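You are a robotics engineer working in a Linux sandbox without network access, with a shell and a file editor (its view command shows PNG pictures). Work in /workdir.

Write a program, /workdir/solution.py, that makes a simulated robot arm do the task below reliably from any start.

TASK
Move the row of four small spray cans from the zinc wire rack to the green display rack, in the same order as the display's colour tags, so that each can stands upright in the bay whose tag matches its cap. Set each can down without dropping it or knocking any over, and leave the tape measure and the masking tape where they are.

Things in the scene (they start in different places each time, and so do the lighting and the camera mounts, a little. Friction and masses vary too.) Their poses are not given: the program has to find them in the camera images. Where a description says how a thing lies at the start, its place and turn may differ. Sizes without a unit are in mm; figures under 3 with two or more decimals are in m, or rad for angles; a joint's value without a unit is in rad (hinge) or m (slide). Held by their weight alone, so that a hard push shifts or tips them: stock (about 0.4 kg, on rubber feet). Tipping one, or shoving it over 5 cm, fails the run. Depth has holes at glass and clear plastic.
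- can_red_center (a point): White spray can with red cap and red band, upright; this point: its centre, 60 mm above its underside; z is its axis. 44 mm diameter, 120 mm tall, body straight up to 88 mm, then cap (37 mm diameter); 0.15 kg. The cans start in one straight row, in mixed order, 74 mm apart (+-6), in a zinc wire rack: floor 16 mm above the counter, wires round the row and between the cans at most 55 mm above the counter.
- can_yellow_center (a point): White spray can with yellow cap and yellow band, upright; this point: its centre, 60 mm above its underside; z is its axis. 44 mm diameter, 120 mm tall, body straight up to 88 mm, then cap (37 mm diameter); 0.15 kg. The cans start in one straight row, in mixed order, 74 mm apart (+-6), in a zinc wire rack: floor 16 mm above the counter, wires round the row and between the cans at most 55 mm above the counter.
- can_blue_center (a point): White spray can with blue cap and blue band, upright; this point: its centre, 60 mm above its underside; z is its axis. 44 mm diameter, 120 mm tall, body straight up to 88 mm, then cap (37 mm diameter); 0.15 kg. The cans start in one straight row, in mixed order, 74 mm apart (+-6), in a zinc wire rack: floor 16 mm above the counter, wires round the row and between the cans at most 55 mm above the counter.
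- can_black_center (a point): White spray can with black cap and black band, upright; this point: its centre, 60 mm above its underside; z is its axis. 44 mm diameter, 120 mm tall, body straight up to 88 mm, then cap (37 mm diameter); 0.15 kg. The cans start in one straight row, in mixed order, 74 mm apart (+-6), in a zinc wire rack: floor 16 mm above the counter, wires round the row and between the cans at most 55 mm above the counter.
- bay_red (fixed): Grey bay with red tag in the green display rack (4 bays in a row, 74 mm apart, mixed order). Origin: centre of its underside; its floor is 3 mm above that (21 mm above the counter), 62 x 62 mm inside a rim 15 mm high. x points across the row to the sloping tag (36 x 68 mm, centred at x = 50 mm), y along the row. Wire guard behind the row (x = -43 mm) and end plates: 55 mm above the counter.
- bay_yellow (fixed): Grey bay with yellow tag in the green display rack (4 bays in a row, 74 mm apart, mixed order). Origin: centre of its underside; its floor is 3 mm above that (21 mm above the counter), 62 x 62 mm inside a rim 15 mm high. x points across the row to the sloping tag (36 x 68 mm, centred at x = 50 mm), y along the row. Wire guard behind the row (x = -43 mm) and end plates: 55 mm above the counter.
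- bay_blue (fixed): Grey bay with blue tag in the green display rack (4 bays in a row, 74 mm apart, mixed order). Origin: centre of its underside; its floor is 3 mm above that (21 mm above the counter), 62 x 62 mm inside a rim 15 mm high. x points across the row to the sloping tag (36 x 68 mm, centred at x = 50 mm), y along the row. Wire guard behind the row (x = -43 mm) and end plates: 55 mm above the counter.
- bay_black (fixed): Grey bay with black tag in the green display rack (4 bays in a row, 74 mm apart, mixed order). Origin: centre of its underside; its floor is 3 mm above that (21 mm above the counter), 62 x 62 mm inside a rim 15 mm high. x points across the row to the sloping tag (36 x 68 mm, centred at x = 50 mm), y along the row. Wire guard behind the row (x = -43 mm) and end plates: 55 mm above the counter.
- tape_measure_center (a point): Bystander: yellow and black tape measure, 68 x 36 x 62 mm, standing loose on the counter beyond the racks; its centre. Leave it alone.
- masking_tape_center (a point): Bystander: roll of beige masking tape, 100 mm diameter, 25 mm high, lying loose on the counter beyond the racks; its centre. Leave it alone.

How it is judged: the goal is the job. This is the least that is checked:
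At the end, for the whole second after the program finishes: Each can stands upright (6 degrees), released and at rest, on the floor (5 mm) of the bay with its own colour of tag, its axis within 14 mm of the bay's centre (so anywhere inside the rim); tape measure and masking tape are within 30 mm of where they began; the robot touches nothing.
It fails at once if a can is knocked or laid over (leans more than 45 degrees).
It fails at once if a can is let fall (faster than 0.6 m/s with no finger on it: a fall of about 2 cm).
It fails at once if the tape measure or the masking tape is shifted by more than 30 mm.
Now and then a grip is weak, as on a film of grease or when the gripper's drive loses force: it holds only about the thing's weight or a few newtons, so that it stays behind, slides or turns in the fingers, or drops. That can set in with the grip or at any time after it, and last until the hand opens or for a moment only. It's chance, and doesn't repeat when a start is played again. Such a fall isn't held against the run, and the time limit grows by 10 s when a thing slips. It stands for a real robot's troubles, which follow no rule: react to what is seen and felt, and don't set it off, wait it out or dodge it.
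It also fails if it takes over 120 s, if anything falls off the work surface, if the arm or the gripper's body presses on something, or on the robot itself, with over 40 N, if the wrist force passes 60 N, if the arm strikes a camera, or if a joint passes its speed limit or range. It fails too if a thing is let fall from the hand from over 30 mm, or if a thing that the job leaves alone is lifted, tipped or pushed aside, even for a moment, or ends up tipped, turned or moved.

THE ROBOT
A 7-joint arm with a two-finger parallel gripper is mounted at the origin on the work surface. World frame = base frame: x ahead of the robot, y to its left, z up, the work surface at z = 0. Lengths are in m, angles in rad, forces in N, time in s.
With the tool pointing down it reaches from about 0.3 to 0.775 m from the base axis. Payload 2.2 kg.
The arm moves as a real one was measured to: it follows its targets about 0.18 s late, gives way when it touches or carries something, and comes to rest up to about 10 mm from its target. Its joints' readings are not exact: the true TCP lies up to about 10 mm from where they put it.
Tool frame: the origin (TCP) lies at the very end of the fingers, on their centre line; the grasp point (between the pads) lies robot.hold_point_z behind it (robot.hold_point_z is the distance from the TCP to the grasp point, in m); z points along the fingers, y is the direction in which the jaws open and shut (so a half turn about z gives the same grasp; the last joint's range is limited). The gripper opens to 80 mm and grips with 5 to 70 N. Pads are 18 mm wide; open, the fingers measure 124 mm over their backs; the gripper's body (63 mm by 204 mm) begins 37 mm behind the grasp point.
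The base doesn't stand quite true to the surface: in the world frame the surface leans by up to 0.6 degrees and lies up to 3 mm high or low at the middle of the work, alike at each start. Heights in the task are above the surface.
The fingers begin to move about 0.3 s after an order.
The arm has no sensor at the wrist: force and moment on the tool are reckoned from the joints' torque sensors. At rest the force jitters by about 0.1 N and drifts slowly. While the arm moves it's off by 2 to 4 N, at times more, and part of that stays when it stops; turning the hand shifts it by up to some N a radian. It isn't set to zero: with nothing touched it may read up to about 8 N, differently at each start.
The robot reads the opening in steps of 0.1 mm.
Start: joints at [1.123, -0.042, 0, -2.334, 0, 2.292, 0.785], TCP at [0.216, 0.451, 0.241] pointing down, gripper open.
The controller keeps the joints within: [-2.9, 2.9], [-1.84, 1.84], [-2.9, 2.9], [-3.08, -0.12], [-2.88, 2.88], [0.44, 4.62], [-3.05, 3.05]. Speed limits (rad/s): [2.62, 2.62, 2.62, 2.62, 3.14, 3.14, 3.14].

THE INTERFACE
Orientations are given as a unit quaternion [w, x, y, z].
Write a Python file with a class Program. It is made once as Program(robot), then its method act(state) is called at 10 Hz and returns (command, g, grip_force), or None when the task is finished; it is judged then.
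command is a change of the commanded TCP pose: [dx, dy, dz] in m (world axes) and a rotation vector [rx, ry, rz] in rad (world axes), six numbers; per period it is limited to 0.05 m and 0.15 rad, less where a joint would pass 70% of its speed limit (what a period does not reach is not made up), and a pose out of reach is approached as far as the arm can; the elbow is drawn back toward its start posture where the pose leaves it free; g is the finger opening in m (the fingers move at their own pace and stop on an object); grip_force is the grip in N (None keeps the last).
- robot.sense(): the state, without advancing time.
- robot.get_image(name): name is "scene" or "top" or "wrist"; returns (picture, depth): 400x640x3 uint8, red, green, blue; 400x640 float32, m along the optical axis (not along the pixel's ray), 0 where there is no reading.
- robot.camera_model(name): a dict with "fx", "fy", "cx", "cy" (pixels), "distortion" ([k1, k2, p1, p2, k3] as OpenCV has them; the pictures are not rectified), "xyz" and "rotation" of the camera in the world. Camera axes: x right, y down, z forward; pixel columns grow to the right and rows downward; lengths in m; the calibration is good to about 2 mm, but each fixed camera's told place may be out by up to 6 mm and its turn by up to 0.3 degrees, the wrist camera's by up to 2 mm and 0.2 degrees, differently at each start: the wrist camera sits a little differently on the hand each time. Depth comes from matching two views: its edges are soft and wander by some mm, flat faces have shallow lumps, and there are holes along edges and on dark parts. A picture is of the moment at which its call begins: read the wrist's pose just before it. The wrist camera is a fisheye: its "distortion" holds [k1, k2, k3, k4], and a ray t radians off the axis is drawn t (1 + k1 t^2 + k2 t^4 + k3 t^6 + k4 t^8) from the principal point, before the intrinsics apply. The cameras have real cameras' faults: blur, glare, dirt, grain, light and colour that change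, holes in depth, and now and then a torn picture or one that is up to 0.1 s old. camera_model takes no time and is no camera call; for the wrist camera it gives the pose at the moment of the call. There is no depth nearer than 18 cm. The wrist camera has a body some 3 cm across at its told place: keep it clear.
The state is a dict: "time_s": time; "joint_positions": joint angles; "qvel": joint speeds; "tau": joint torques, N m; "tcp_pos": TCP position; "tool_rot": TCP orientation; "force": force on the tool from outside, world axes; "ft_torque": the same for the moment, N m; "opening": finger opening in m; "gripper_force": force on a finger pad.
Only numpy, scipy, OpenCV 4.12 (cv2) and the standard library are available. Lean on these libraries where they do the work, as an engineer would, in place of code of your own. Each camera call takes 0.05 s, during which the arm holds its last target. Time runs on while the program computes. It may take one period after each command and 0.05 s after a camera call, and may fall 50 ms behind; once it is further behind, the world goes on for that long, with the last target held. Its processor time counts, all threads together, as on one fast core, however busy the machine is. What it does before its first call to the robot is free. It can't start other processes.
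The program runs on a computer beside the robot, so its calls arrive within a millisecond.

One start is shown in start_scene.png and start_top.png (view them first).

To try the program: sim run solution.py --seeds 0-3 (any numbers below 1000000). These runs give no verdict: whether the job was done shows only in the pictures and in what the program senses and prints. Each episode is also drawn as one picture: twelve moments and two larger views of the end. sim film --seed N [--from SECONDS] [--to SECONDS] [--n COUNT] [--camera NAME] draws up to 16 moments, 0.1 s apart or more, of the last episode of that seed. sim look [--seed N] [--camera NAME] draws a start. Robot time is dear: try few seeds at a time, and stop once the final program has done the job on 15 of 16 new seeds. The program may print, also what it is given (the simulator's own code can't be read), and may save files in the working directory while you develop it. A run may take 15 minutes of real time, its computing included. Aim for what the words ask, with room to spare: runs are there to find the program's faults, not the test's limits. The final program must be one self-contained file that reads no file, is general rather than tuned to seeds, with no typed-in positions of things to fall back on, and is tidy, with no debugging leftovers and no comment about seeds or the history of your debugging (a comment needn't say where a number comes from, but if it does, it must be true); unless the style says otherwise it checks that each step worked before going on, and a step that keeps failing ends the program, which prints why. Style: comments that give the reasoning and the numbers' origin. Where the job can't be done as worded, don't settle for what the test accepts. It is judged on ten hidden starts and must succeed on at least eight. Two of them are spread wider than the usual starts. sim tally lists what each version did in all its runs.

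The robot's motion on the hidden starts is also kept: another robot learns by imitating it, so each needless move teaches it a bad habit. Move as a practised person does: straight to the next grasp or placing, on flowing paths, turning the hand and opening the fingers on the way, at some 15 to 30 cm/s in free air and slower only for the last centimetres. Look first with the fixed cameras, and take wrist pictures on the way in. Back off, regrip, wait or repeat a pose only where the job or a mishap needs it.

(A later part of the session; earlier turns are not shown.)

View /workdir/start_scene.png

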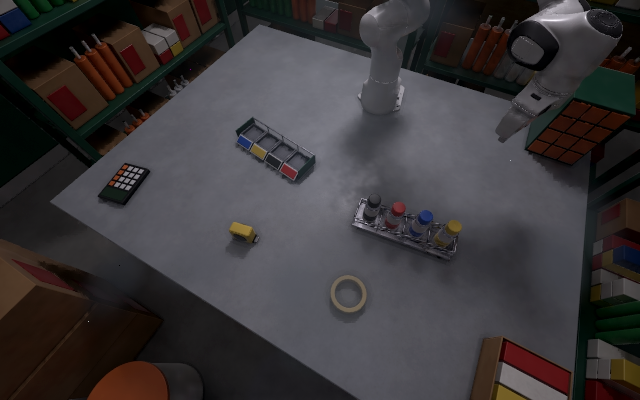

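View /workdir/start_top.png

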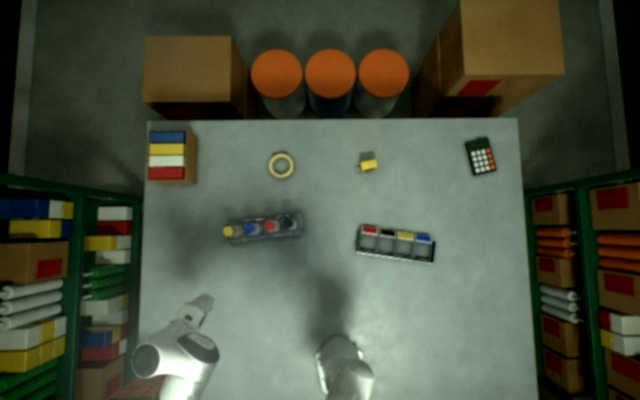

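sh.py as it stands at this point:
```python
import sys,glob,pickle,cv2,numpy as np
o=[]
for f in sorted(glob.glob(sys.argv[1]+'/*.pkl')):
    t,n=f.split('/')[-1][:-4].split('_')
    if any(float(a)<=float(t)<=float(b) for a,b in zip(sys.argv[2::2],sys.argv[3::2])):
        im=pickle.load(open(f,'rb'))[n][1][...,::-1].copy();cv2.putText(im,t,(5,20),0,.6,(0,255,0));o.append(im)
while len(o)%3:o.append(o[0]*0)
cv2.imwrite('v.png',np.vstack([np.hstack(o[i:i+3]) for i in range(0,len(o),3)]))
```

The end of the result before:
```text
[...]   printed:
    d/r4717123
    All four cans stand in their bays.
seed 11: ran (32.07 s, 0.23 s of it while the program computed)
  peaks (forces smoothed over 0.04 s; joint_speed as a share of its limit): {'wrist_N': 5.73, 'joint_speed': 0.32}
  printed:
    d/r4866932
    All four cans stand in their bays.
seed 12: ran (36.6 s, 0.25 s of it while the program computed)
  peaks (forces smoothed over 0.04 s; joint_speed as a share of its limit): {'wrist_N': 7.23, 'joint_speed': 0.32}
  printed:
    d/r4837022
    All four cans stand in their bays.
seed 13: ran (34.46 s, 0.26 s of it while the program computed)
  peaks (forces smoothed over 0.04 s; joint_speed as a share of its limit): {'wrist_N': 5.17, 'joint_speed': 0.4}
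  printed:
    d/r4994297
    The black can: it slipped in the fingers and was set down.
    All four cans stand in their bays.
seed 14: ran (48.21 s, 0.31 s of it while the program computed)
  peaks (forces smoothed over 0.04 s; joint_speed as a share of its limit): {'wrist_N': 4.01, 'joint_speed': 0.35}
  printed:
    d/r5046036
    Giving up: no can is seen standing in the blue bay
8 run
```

```bash
cd /workdir; grep -B8 -A32 slipping d/r4602475/log; grep -B8 -A22 slipping d/r4994297/log; for d in d/r4901094 d/r5046036; do grep -E 'search|stands|hold|gate' $d/log; ls $d | grep scene|tr '\n' ' '; done; grep -c gate d/r*/log; grep -h down d/r*/log;  python3 sh.py d/r4901094 30.5 35.6
```

View /workdir/v.png

```text
3.62 p  517.3  -65.5  119.9 | ref-p   -0.0    0.7    2.1 | F   -0.2   -3.2    0.4 | op 68.0 gf 0.0 | (0.0, 45.0)
3.73 p  517.8  -65.5  121.0 | ref-p   -0.5    0.7    0.9 | F   -0.6   -3.9   -0.1 | op 68.0 gf 0.0 | (0.0, 45.0)
3.83 p  518.0  -65.3  121.6 | ref-p   -0.7    0.5    0.3 | F   -0.3   -3.8   -0.8 | op 61.8 gf 0.0 | (0.0, 45.0)
3.92 p  517.9  -65.4  121.4 | ref-p   -0.6    0.6    0.6 | F   -0.7   -3.7   -0.6 | op 52.3 gf 0.0 | (0.0, 45.0)
4.03 p  517.6  -64.9  120.8 | ref-p   -0.3    0.1    1.1 | F   -0.0   -2.9   -0.5 | op 42.3 gf 0.0 | (0.0, 45.0)
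   4.12 hold [-0.0007, -0.0, -0.0101]
4.12 p  517.6  -64.1  120.5 | ref-p   -0.3   -0.7    4.5 | F   -0.3   -3.2   -0.4 | op 36.2 gf 45.0 | (0.0, 45.0)
4.22 p  517.6  -64.5  120.6 | ref-p   -0.3   -0.3   12.8 | F   -0.0   -3.4   -1.7 | op 36.2 gf 45.0 | (0.0, 45.0)
   4.33 slipping True [0.5193, -0.0655]
4.33 p  517.6  -65.9  121.6 | ref-p   -0.3    1.1    3.8 | F   -0.5   -3.5   -1.7 | op 36.5 gf 22.7 | (0.0, 45.0)
4.42 p  517.6  -65.8  125.3 | ref-p   -0.4    1.6   -1.9 | F    0.2   -3.1   -0.7 | op 36.5 gf 19.8 | (0.0, 45.0)
4.53 p  517.5  -64.6  124.8 | ref-p   -0.4    0.5   -2.4 | F    1.3   -2.3   -0.9 | op 36.5 gf 19.8 | (0.0, 45.0)
4.62 p  516.8  -64.1  122.5 | ref-p    0.4    0.0   -1.6 | F    0.3   -1.7   -0.3 | op 36.5 gf 19.8 | (0.0, 45.0)
4.72 p  516.8  -64.2  122.2 | ref-p    0.4    0.1   -2.9 | F    0.8   -1.8   -0.3 | op 36.5 gf 19.8 | (0.0, 45.0)
4.83 p  517.1  -64.1  121.6 | ref-p    0.1    0.0   -3.8 | F    0.8   -1.8    0.4 | op 36.5 gf 19.8 | (0.0, 45.0)
   4.92 down [0.0002, 0.0007, -0.0005] 3.5002
4.92 p  517.4  -63.9  119.9 | ref-p   -0.3   -0.2    0.0 | F    0.4   -2.0    3.1 | op 36.5 gf 19.8 | (0.068, 45.0)
5.03 p  517.6  -63.8  119.4 | ref-p   -0.5   -0.3    0.6 | F    0.1   -2.4    3.0 | op 36.5 gf 19.8 | (0.068, 45.0)
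5.12 p  517.6  -63.9  119.4 | ref-p   -0.4   -0.2    0.5 | F    0.7   -2.4    1.6 | op 36.5 gf 19.8 | (0.068, 45.0)
5.22 p  517.5  -63.7  119.2 | ref-p   -0.3   -0.4    0.8 | F   -0.2   -2.7    3.7 | op 36.5 gf 19.8 | (0.068, 45.0)
   5.33 stands [0.0005, 0.0024] 0.4013
5.33 p  517.2  -64.0  118.6 | ref-p   -0.1   -0.8    3.1 | F    0.1   -2.5    1.4 | op 42.8 gf 0.0 | (0.068, 45.0)
5.47 p  517.0  -65.1  118.3 | ref-p    0.2    0.3    3.5 | F    0.6   -2.1    0.7 | op 57.2 gf 0.0 | (0.0, 45.0)
5.58 p  517.3  -65.9  119.5 | ref-p   -0.2    1.1    2.3 | F   -0.4   -1.9    0.6 | op 65.9 gf 0.0 | (0.0, 45.0)
5.67 p  518.0  -65.9  121.1 | ref-p   -0.8    1.1    0.6 | F    0.7   -3.1    0.5 | op 67.7 gf 0.0 | (0.0, 45.0)
5.78 p  518.4  -64.6  121.8 | ref-p   -1.2   -0.2   -0.0 | F    0.9   -2.2    1.0 | op 68.0 gf 0.0 | (0.0, 45.0)
5.88 p  518.4  -63.7  121.6 | ref-p   -1.2   -1.1    0.2 | F    0.8   -1.9    0.4 | op 61.8 gf 0.0 | (0.0, 45.0)
5.97 p  518.2  -64.7  121.3 | ref-p   -1.0   -0.1    0.5 | F    0.6   -2.7    0.6 | op 52.3 gf 0.0 | (0.0, 45.0)
6.08 p  517.9  -66.2  121.1 | ref-p   -0.7    1.4    0.7 | F    0.4   -2.6    0.7 | op 42.3 gf 0.0 | (0.0, 45.0)
   6.17 hold [0.0018, -0.0, -0.0096]
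6.17 p  517.8  -66.5  121.0 | ref-p   -0.6    1.7    3.8 | F    0.6   -2.6    0.5 | op 36.2 gf 45.0 | (0.0, 45.0)
6.28 p  518.0  -65.9  121.2 | ref-p   -0.8    1.1   12.0 | F    0.6   -2.6    0.1 | op 36.2 gf 45.0 | (0.0, 45.0)
   6.38 bay [0.5988, 0.0584] 0.0082 1.2 0.2759
   6.38 held [0.0045, 0.0006, -0.0099] -0.0 0.4074
6.38 p  517.6  -64.7  121.9 | ref-p   -0.2    0.3   35.1 | F   -0.2   -2.6   -0.8 | op 36.2 gf 45.0 | (0.0, 45.0)
6.53 p  517.0  -63.1  129.1 | ref-p    3.0    2.8   44.3 | F    1.2   -2.9   -1.4 | op 36.2 gf 45.0 | (0.0, 45.0)
6.62 p  516.8  -62.2  140.5 | ref-p    8.3    9.6   43.8 | F    0.8   -3.7   -1.4 | op 36.2 gf 45.0 | (0.0, 45.0)
   6.72 bay [0.6008, 0.0581] 0.0082 1.2 0.2788
   6.72 held [0.0048, 0.0003, -0.0105] -0.0 0.3943
6.72 p  519.4  -60.1  158.5 | ref-p   19.0   26.9   34.4 | F    0.3   -3.3   -2.0 | op 36.2 gf 45.0 | (0.0, 45.0)
6.88 p  526.2  -51.9  183.4 | ref-p   25.8   38.5   10.2 | F    0.4   -3.9    0.1 | op 36.2 gf 45.0 | (0.0, 45.0)
18.31 p  614.0  -62.8  123.4 | ref-p   -0.2    0.4   -0.1 | F   -1.9    7.8    3.0 | op 61.8 gf 0.0 | (0.0, 45.0)
18.41 p  614.0  -62.7  123.4 | ref-p   -0.2    0.3   -0.1 | F   -1.9    7.9    2.9 | op 52.3 gf 0.0 | (0.0, 45.0)
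18.51 p  614.0  -62.7  123.4 | ref-p   -0.2    0.3   -0.1 | F   -2.4    7.8    3.1 | op 42.3 gf 0.2 | (0.0, 45.0)
   18.61 hold [-0.0001, -0.0, -0.0086]
18.61 p  614.0  -62.7  123.4 | ref-p   -0.2    0.3    2.9 | F   -1.2    8.0    2.1 | op 36.2 gf 45.0 | (0.0, 45.0)
   18.71 bay [0.616, 0.0581] 0.0084 -0.8 0.1927
   18.71 held [0.0005, 0.0021, -0.0086] -0.0 0.4274
18.71 p  614.0  -62.6  123.4 | ref-p   -0.2    0.2   17.7 | F   -1.6    7.8    2.2 | op 36.2 gf 45.0 | (0.0, 45.0)
   18.86 slipping True [0.6162, -0.063]
18.86 p  613.9  -62.6  124.5 | ref-p   -1.0   -0.0    6.1 | F   -1.5    8.2    0.7 | op 36.5 gf 19.0 | (0.0, 45.0)
18.96 p  613.6  -62.4  129.1 | ref-p   -1.7   -0.2   -1.1 | F   -2.0    7.6    1.3 | op 36.5 gf 18.8 | (0.0, 45.0)
19.06 p  613.6  -62.4  130.2 | ref-p   -2.1   -0.3   -4.4 | F   -0.4    7.3    3.1 | op 36.5 gf 18.7 | (0.0, 45.0)
19.16 p  613.5  -62.9  130.3 | ref-p   -2.0    0.2   -5.0 | F   -0.7    7.0    0.2 | op 36.5 gf 18.7 | (0.0, 45.0)
19.26 p  613.4  -62.9  130.2 | ref-p   -1.8    0.2   -6.4 | F   -0.5    7.3    2.0 | op 36.5 gf 18.7 | (0.0, 45.0)
19.36 p  613.3  -62.7  130.1 | ref-p   -1.8    0.0   -7.8 | F   -0.4    7.3    3.4 | op 36.5 gf 18.7 | (0.0, 45.0)
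19.46 p  613.4  -62.6  129.1 | ref-p   -1.8   -0.1   -8.3 | F   -0.2    7.6    4.3 | op 36.5 gf 18.7 | (0.0, 45.0)
19.56 p  613.1  -62.5  126.5 | ref-p   -1.5   -0.1   -7.3 | F    0.4    8.2    4.3 | op 36.5 gf 18.7 | (0.0, 45.0)
19.66 p  613.0  -62.5  123.8 | ref-p   -1.4   -0.1   -6.1 | F    0.5    8.0    4.1 | op 36.5 gf 18.7 | (0.0, 45.0)
19.76 p  612.9  -62.6  121.6 | ref-p   -1.4   -0.1   -5.4 | F    0.3    8.3    4.2 | op 36.5 gf 18.7 | (0.0, 45.0)
19.86 p  612.7  -62.6  120.2 | ref-p   -1.2   -0.1   -5.4 | F   -0.5    7.8    5.0 | op 36.5 gf 18.7 | (0.0, 45.0)
19.96 p  612.7  -62.6  119.2 | ref-p   -1.1   -0.1   -5.9 | F   -0.3    7.9    5.2 | op 36.5 gf 18.7 | (0.0, 45.0)
20.06 p  612.7  -62.6  118.2 | ref-p   -1.2   -0.1   -6.4 | F   -0.2    8.0    4.6 | op 36.5 gf 18.7 | (0.0, 45.0)
20.16 p  612.8  -62.5  116.8 | ref-p   -1.2   -0.2   -6.6 | F   -0.1    7.6    5.1 | op 36.5 gf 18.7 | (0.0, 45.0)
20.26 p  612.8  -62.4  115.1 | ref-p   -1.2   -0.2   -6.3 | F   -0.6    7.1    4.8 | op 36.5 gf 18.7 | (0.0, 45.0)
20.36 p  612.8  -62.4  113.2 | ref-p   -1.2   -0.3   -5.9 | F    0.7    7.8    4.7 | op 36.5 gf 18.7 | (0.0, 45.0)
   20.46 down [0.0019, 0.0001, -0.0117] 5.0373
20.46 p  612.9  -62.5  111.6 | ref-p   -1.4   -0.2    0.0 | F    0.4    7.7    9.4 | op 36.7 gf 20.3 | (0.068, 45.0)
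20.56 p  613.0  -62.5  111.7 | ref-p   -1.5   -0.1   -0.1 | F    0.2    7.7    7.4 | op 36.7 gf 18.7 | (0.068, 45.0)
20.66 p  612.8  -62.5  111.9 | ref-p   -1.2   -0.2   -0.3 | F    0.2    7.6    3.4 | op 36.5 gf 18.5 | (0.068, 45.0)
20.76 p  612.7  -62.5  111.8 | ref-p   -1.2   -0.2   -0.1 | F    0.4    7.0    5.3 | op 36.5 gf 19.1 | (0.068, 45.0)
   20.86 stands [0.001, 0.0004] 0.4382
   4.24 hold [0.0, -0.0, -0.0101]
   8.09 stands [0.0013, -0.0004] 0.3489
   11.94 hold [-0.0018, -0.0, -0.0099]
   15.99 stands [0.0012, 0.0002] 0.3006
   19.84 hold [-0.0013, -0.0, -0.0089]
   23.49 stands [0.0002, 0.0003] 0.402
   27.04 hold [0.0001, -0.0, -0.0086]
   31.44 stands [0.0004, -0.0008] 0.3931
   33.69 search [0.5838, 0.2063, 0.0805] [-0.0225, -0.0161, 0.9996]
   34.22 search [0.584, 0.2061, 0.0804] [-0.0218, -0.0253, 0.9994]
   36.44 hold [-0.0005, -0.0, -0.0083]
   38.64 stands [-0.0005, 0.0014] 0.3768
   40.89 search [0.5826, 0.2081, 0.0805] [-0.0222, -0.0186, 0.9996]
   41.42 search [0.5829, 0.2085, 0.0808] [-0.0267, -0.0168, 0.9995]
   43.65 hold [-0.0007, -0.0, -0.0086]
   45.75 stands [-0.001, 0.0023] 0.3706
   48.00 search [0.583, 0.2094, 0.0807] [-0.0273, -0.0305, 0.9992]
   48.45 search [0.5825, 0.2098, 0.0804] [-0.0262, -0.0316, 0.9992]
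000.00_scene.pkl 032.39_scene.pkl 032.49_scene.pkl 033.69_scene.pkl 034.22_scene.pkl 039.59_scene.pkl 039.69_scene.pkl 040.89_scene.pkl 041.42_scene.pkl 046.70_scene.pkl 046.80_scene.pkl 048.00_scene.pkl 048.45_scene.pkl    4.24 hold [-0.0003, -0.0, -0.0104]
   7.64 stands [0.0002, 0.0006] 0.4073
   9.69 gate True [0.0034, -0.0089] [-0.0116, 0.0127, -0.0004]
   10.99 hold [-0.001, -0.0, -0.0096]
   14.64 stands [-0.0001, -0.0021] 0.28
   18.59 hold [-0.0018, -0.0, -0.0096]
   22.64 stands [0.0003, -0.0003] 0.3934
   25.89 hold [0.0006, -0.0, -0.0086]
   29.89 stands [-0.0005, -0.0012] 0.3056
   32.14 search [0.6365, 0.257, 0.0813] [-0.0041, -0.0134, 0.9999]
   32.66 search [0.6365, 0.2567, 0.081] [-0.0098, -0.0169, 0.9998]
   34.81 hold [-0.0, -0.0, -0.0084]
   37.01 stands [-0.0011, 0.0023] 0.3104
   39.26 search [0.6362, 0.26, 0.081] [0.0113, -0.0166, 0.9998]
   39.71 search [0.6368, 0.2606, 0.081] [-0.0056, -0.0234, 0.9997]
   41.86 hold [-0.0003, -0.0, -0.0086]
   44.06 stands [-0.0011, 0.0023] 0.2978
   46.31 search [0.6368, 0.2598, 0.0809] [-0.0117, -0.0091, 0.9999]
   46.76 search [0.6377, 0.2607, 0.0812] [-0.0191, -0.0267, 0.9995]
000.00_scene.pkl 030.84_scene.pkl 030.94_scene.pkl 032.14_scene.pkl 032.66_scene.pkl 037.96_scene.pkl 038.06_scene.pkl 039.26_scene.pkl 039.71_scene.pkl 045.01_scene.pkl 045.11_scene.pkl 046.31_scene.pkl 046.76_scene.pkl d/r4602475/log:0
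d/r4710522/log:0
d/r4717123/log:1
d/r4753122/log:2
d/r4791853/log:0
d/r4837022/log:3
d/r4866932/log:2
d/r4901094/log:0
d/r4994297/log:0
d/r5046036/log:1
   4.92 down [0.0002, 0.0007, -0.0005] 3.5002
   8.62 down [0.0006, 0.0, 0.001] 3.9283
   16.18 down [0.0013, -0.0008, 0.001] 3.8592
   22.68 down [0.0006, 0.0007, 0.0001] 6.1813
   30.12 down [0.0023, -0.0014, 0.0001] 4.6726
   6.53 down [0.0003, 0.0016, -0.002] 9.8355
   12.43 down [0.0006, 0.0001, -0.0005] 3.79
   19.58 down [0.0011, 0.001, 0.0001] 4.0474
   27.58 down [0.0007, 0.0021, 0.0002] 4.6674
   7.21 down [0.0001, 0.0018, 0.0014] 13.2275
   14.51 down [0.001, -0.0011, 0.0011] 4.0169
   20.41 down [0.0004, -0.0008, 0.0015] 3.9175
   27.86 down [0.0009, 0.0011, 0.0014] 4.0598
   6.82 down [0.0011, 0.0001, -0.0005] 6.8536
   13.77 down [0.0017, 0.0013, 0.0004] 4.283
   20.87 down [0.0002, -0.0002, 0.0026] 3.5199
   28.32 down [0.0004, 0.0008, -0.0] 15.4283
   7.76 down [0.0002, 0.0008, 0.0013] 3.8737
   16.56 down [0.0008, 0.0009, 0.0007] 7.0631
   23.01 down [0.0014, 0.0007, 0.0011] 17.1036
   30.71 down [0.0003, 0.0007, 0.0011] 5.4245
   9.00 down [0.0019, -0.0007, -0.0013] 3.8989
   17.65 down [0.002, -0.0, -0.0002] 5.3957
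   24.35 down [0.0002, 0.0002, -0.0004] 4.095
   33.85 down [0.001, -0.0011, 0.0011] 4.806
   6.53 down [-0.0012, -0.0015, 0.002] 4.199
   13.22 down [0.0021, 0.0009, -0.0005] 4.5327
   21.57 down [0.0011, 0.0001, -0.0002] 3.8201
   29.32 down [0.0024, 0.0015, 0.0009] 7.3105
   7.69 down [0.0018, -0.0002, 0.0011] 4.302
   15.59 down [0.0015, 0.0004, -0.0003] 4.429
   23.09 down [0.001, 0.0005, -0.0005] 3.5076
   31.04 down [0.0011, -0.0015, -0.0006] 3.8214
   38.24 down [0.0008, -0.0002, -0.0002] 3.9413
   45.35 down [-0.0001, 0.0006, -0.0002] 4.5534
   8.86 down [0.0012, 0.0007, 0.0001] 3.8658
   15.56 down [0.0009, 0.0009, 0.0012] 3.6176
   20.46 down [0.0019, 0.0001, -0.0117] 5.0373
   24.36 down [0.0008, 0.0007, 0.0001] 4.3691
   31.71 down [0.0015, -0.0013, 0.0005] 6.1667
   7.24 down [0.0005, 0.0003, 0.0004] 3.9312
   14.24 down [-0.0012, 0.0004, 0.0016] 8.5375
   22.24 down [0.001, -0.0, 0.0] 4.2659
   29.49 down [0.0006, -0.0009, 0.0022] 7.3992
   36.61 down [0.0005, 0.0003, -0.0002] 3.5167
   43.66 down [0.0004, 0.0001, -0.0003] 3.9575
```

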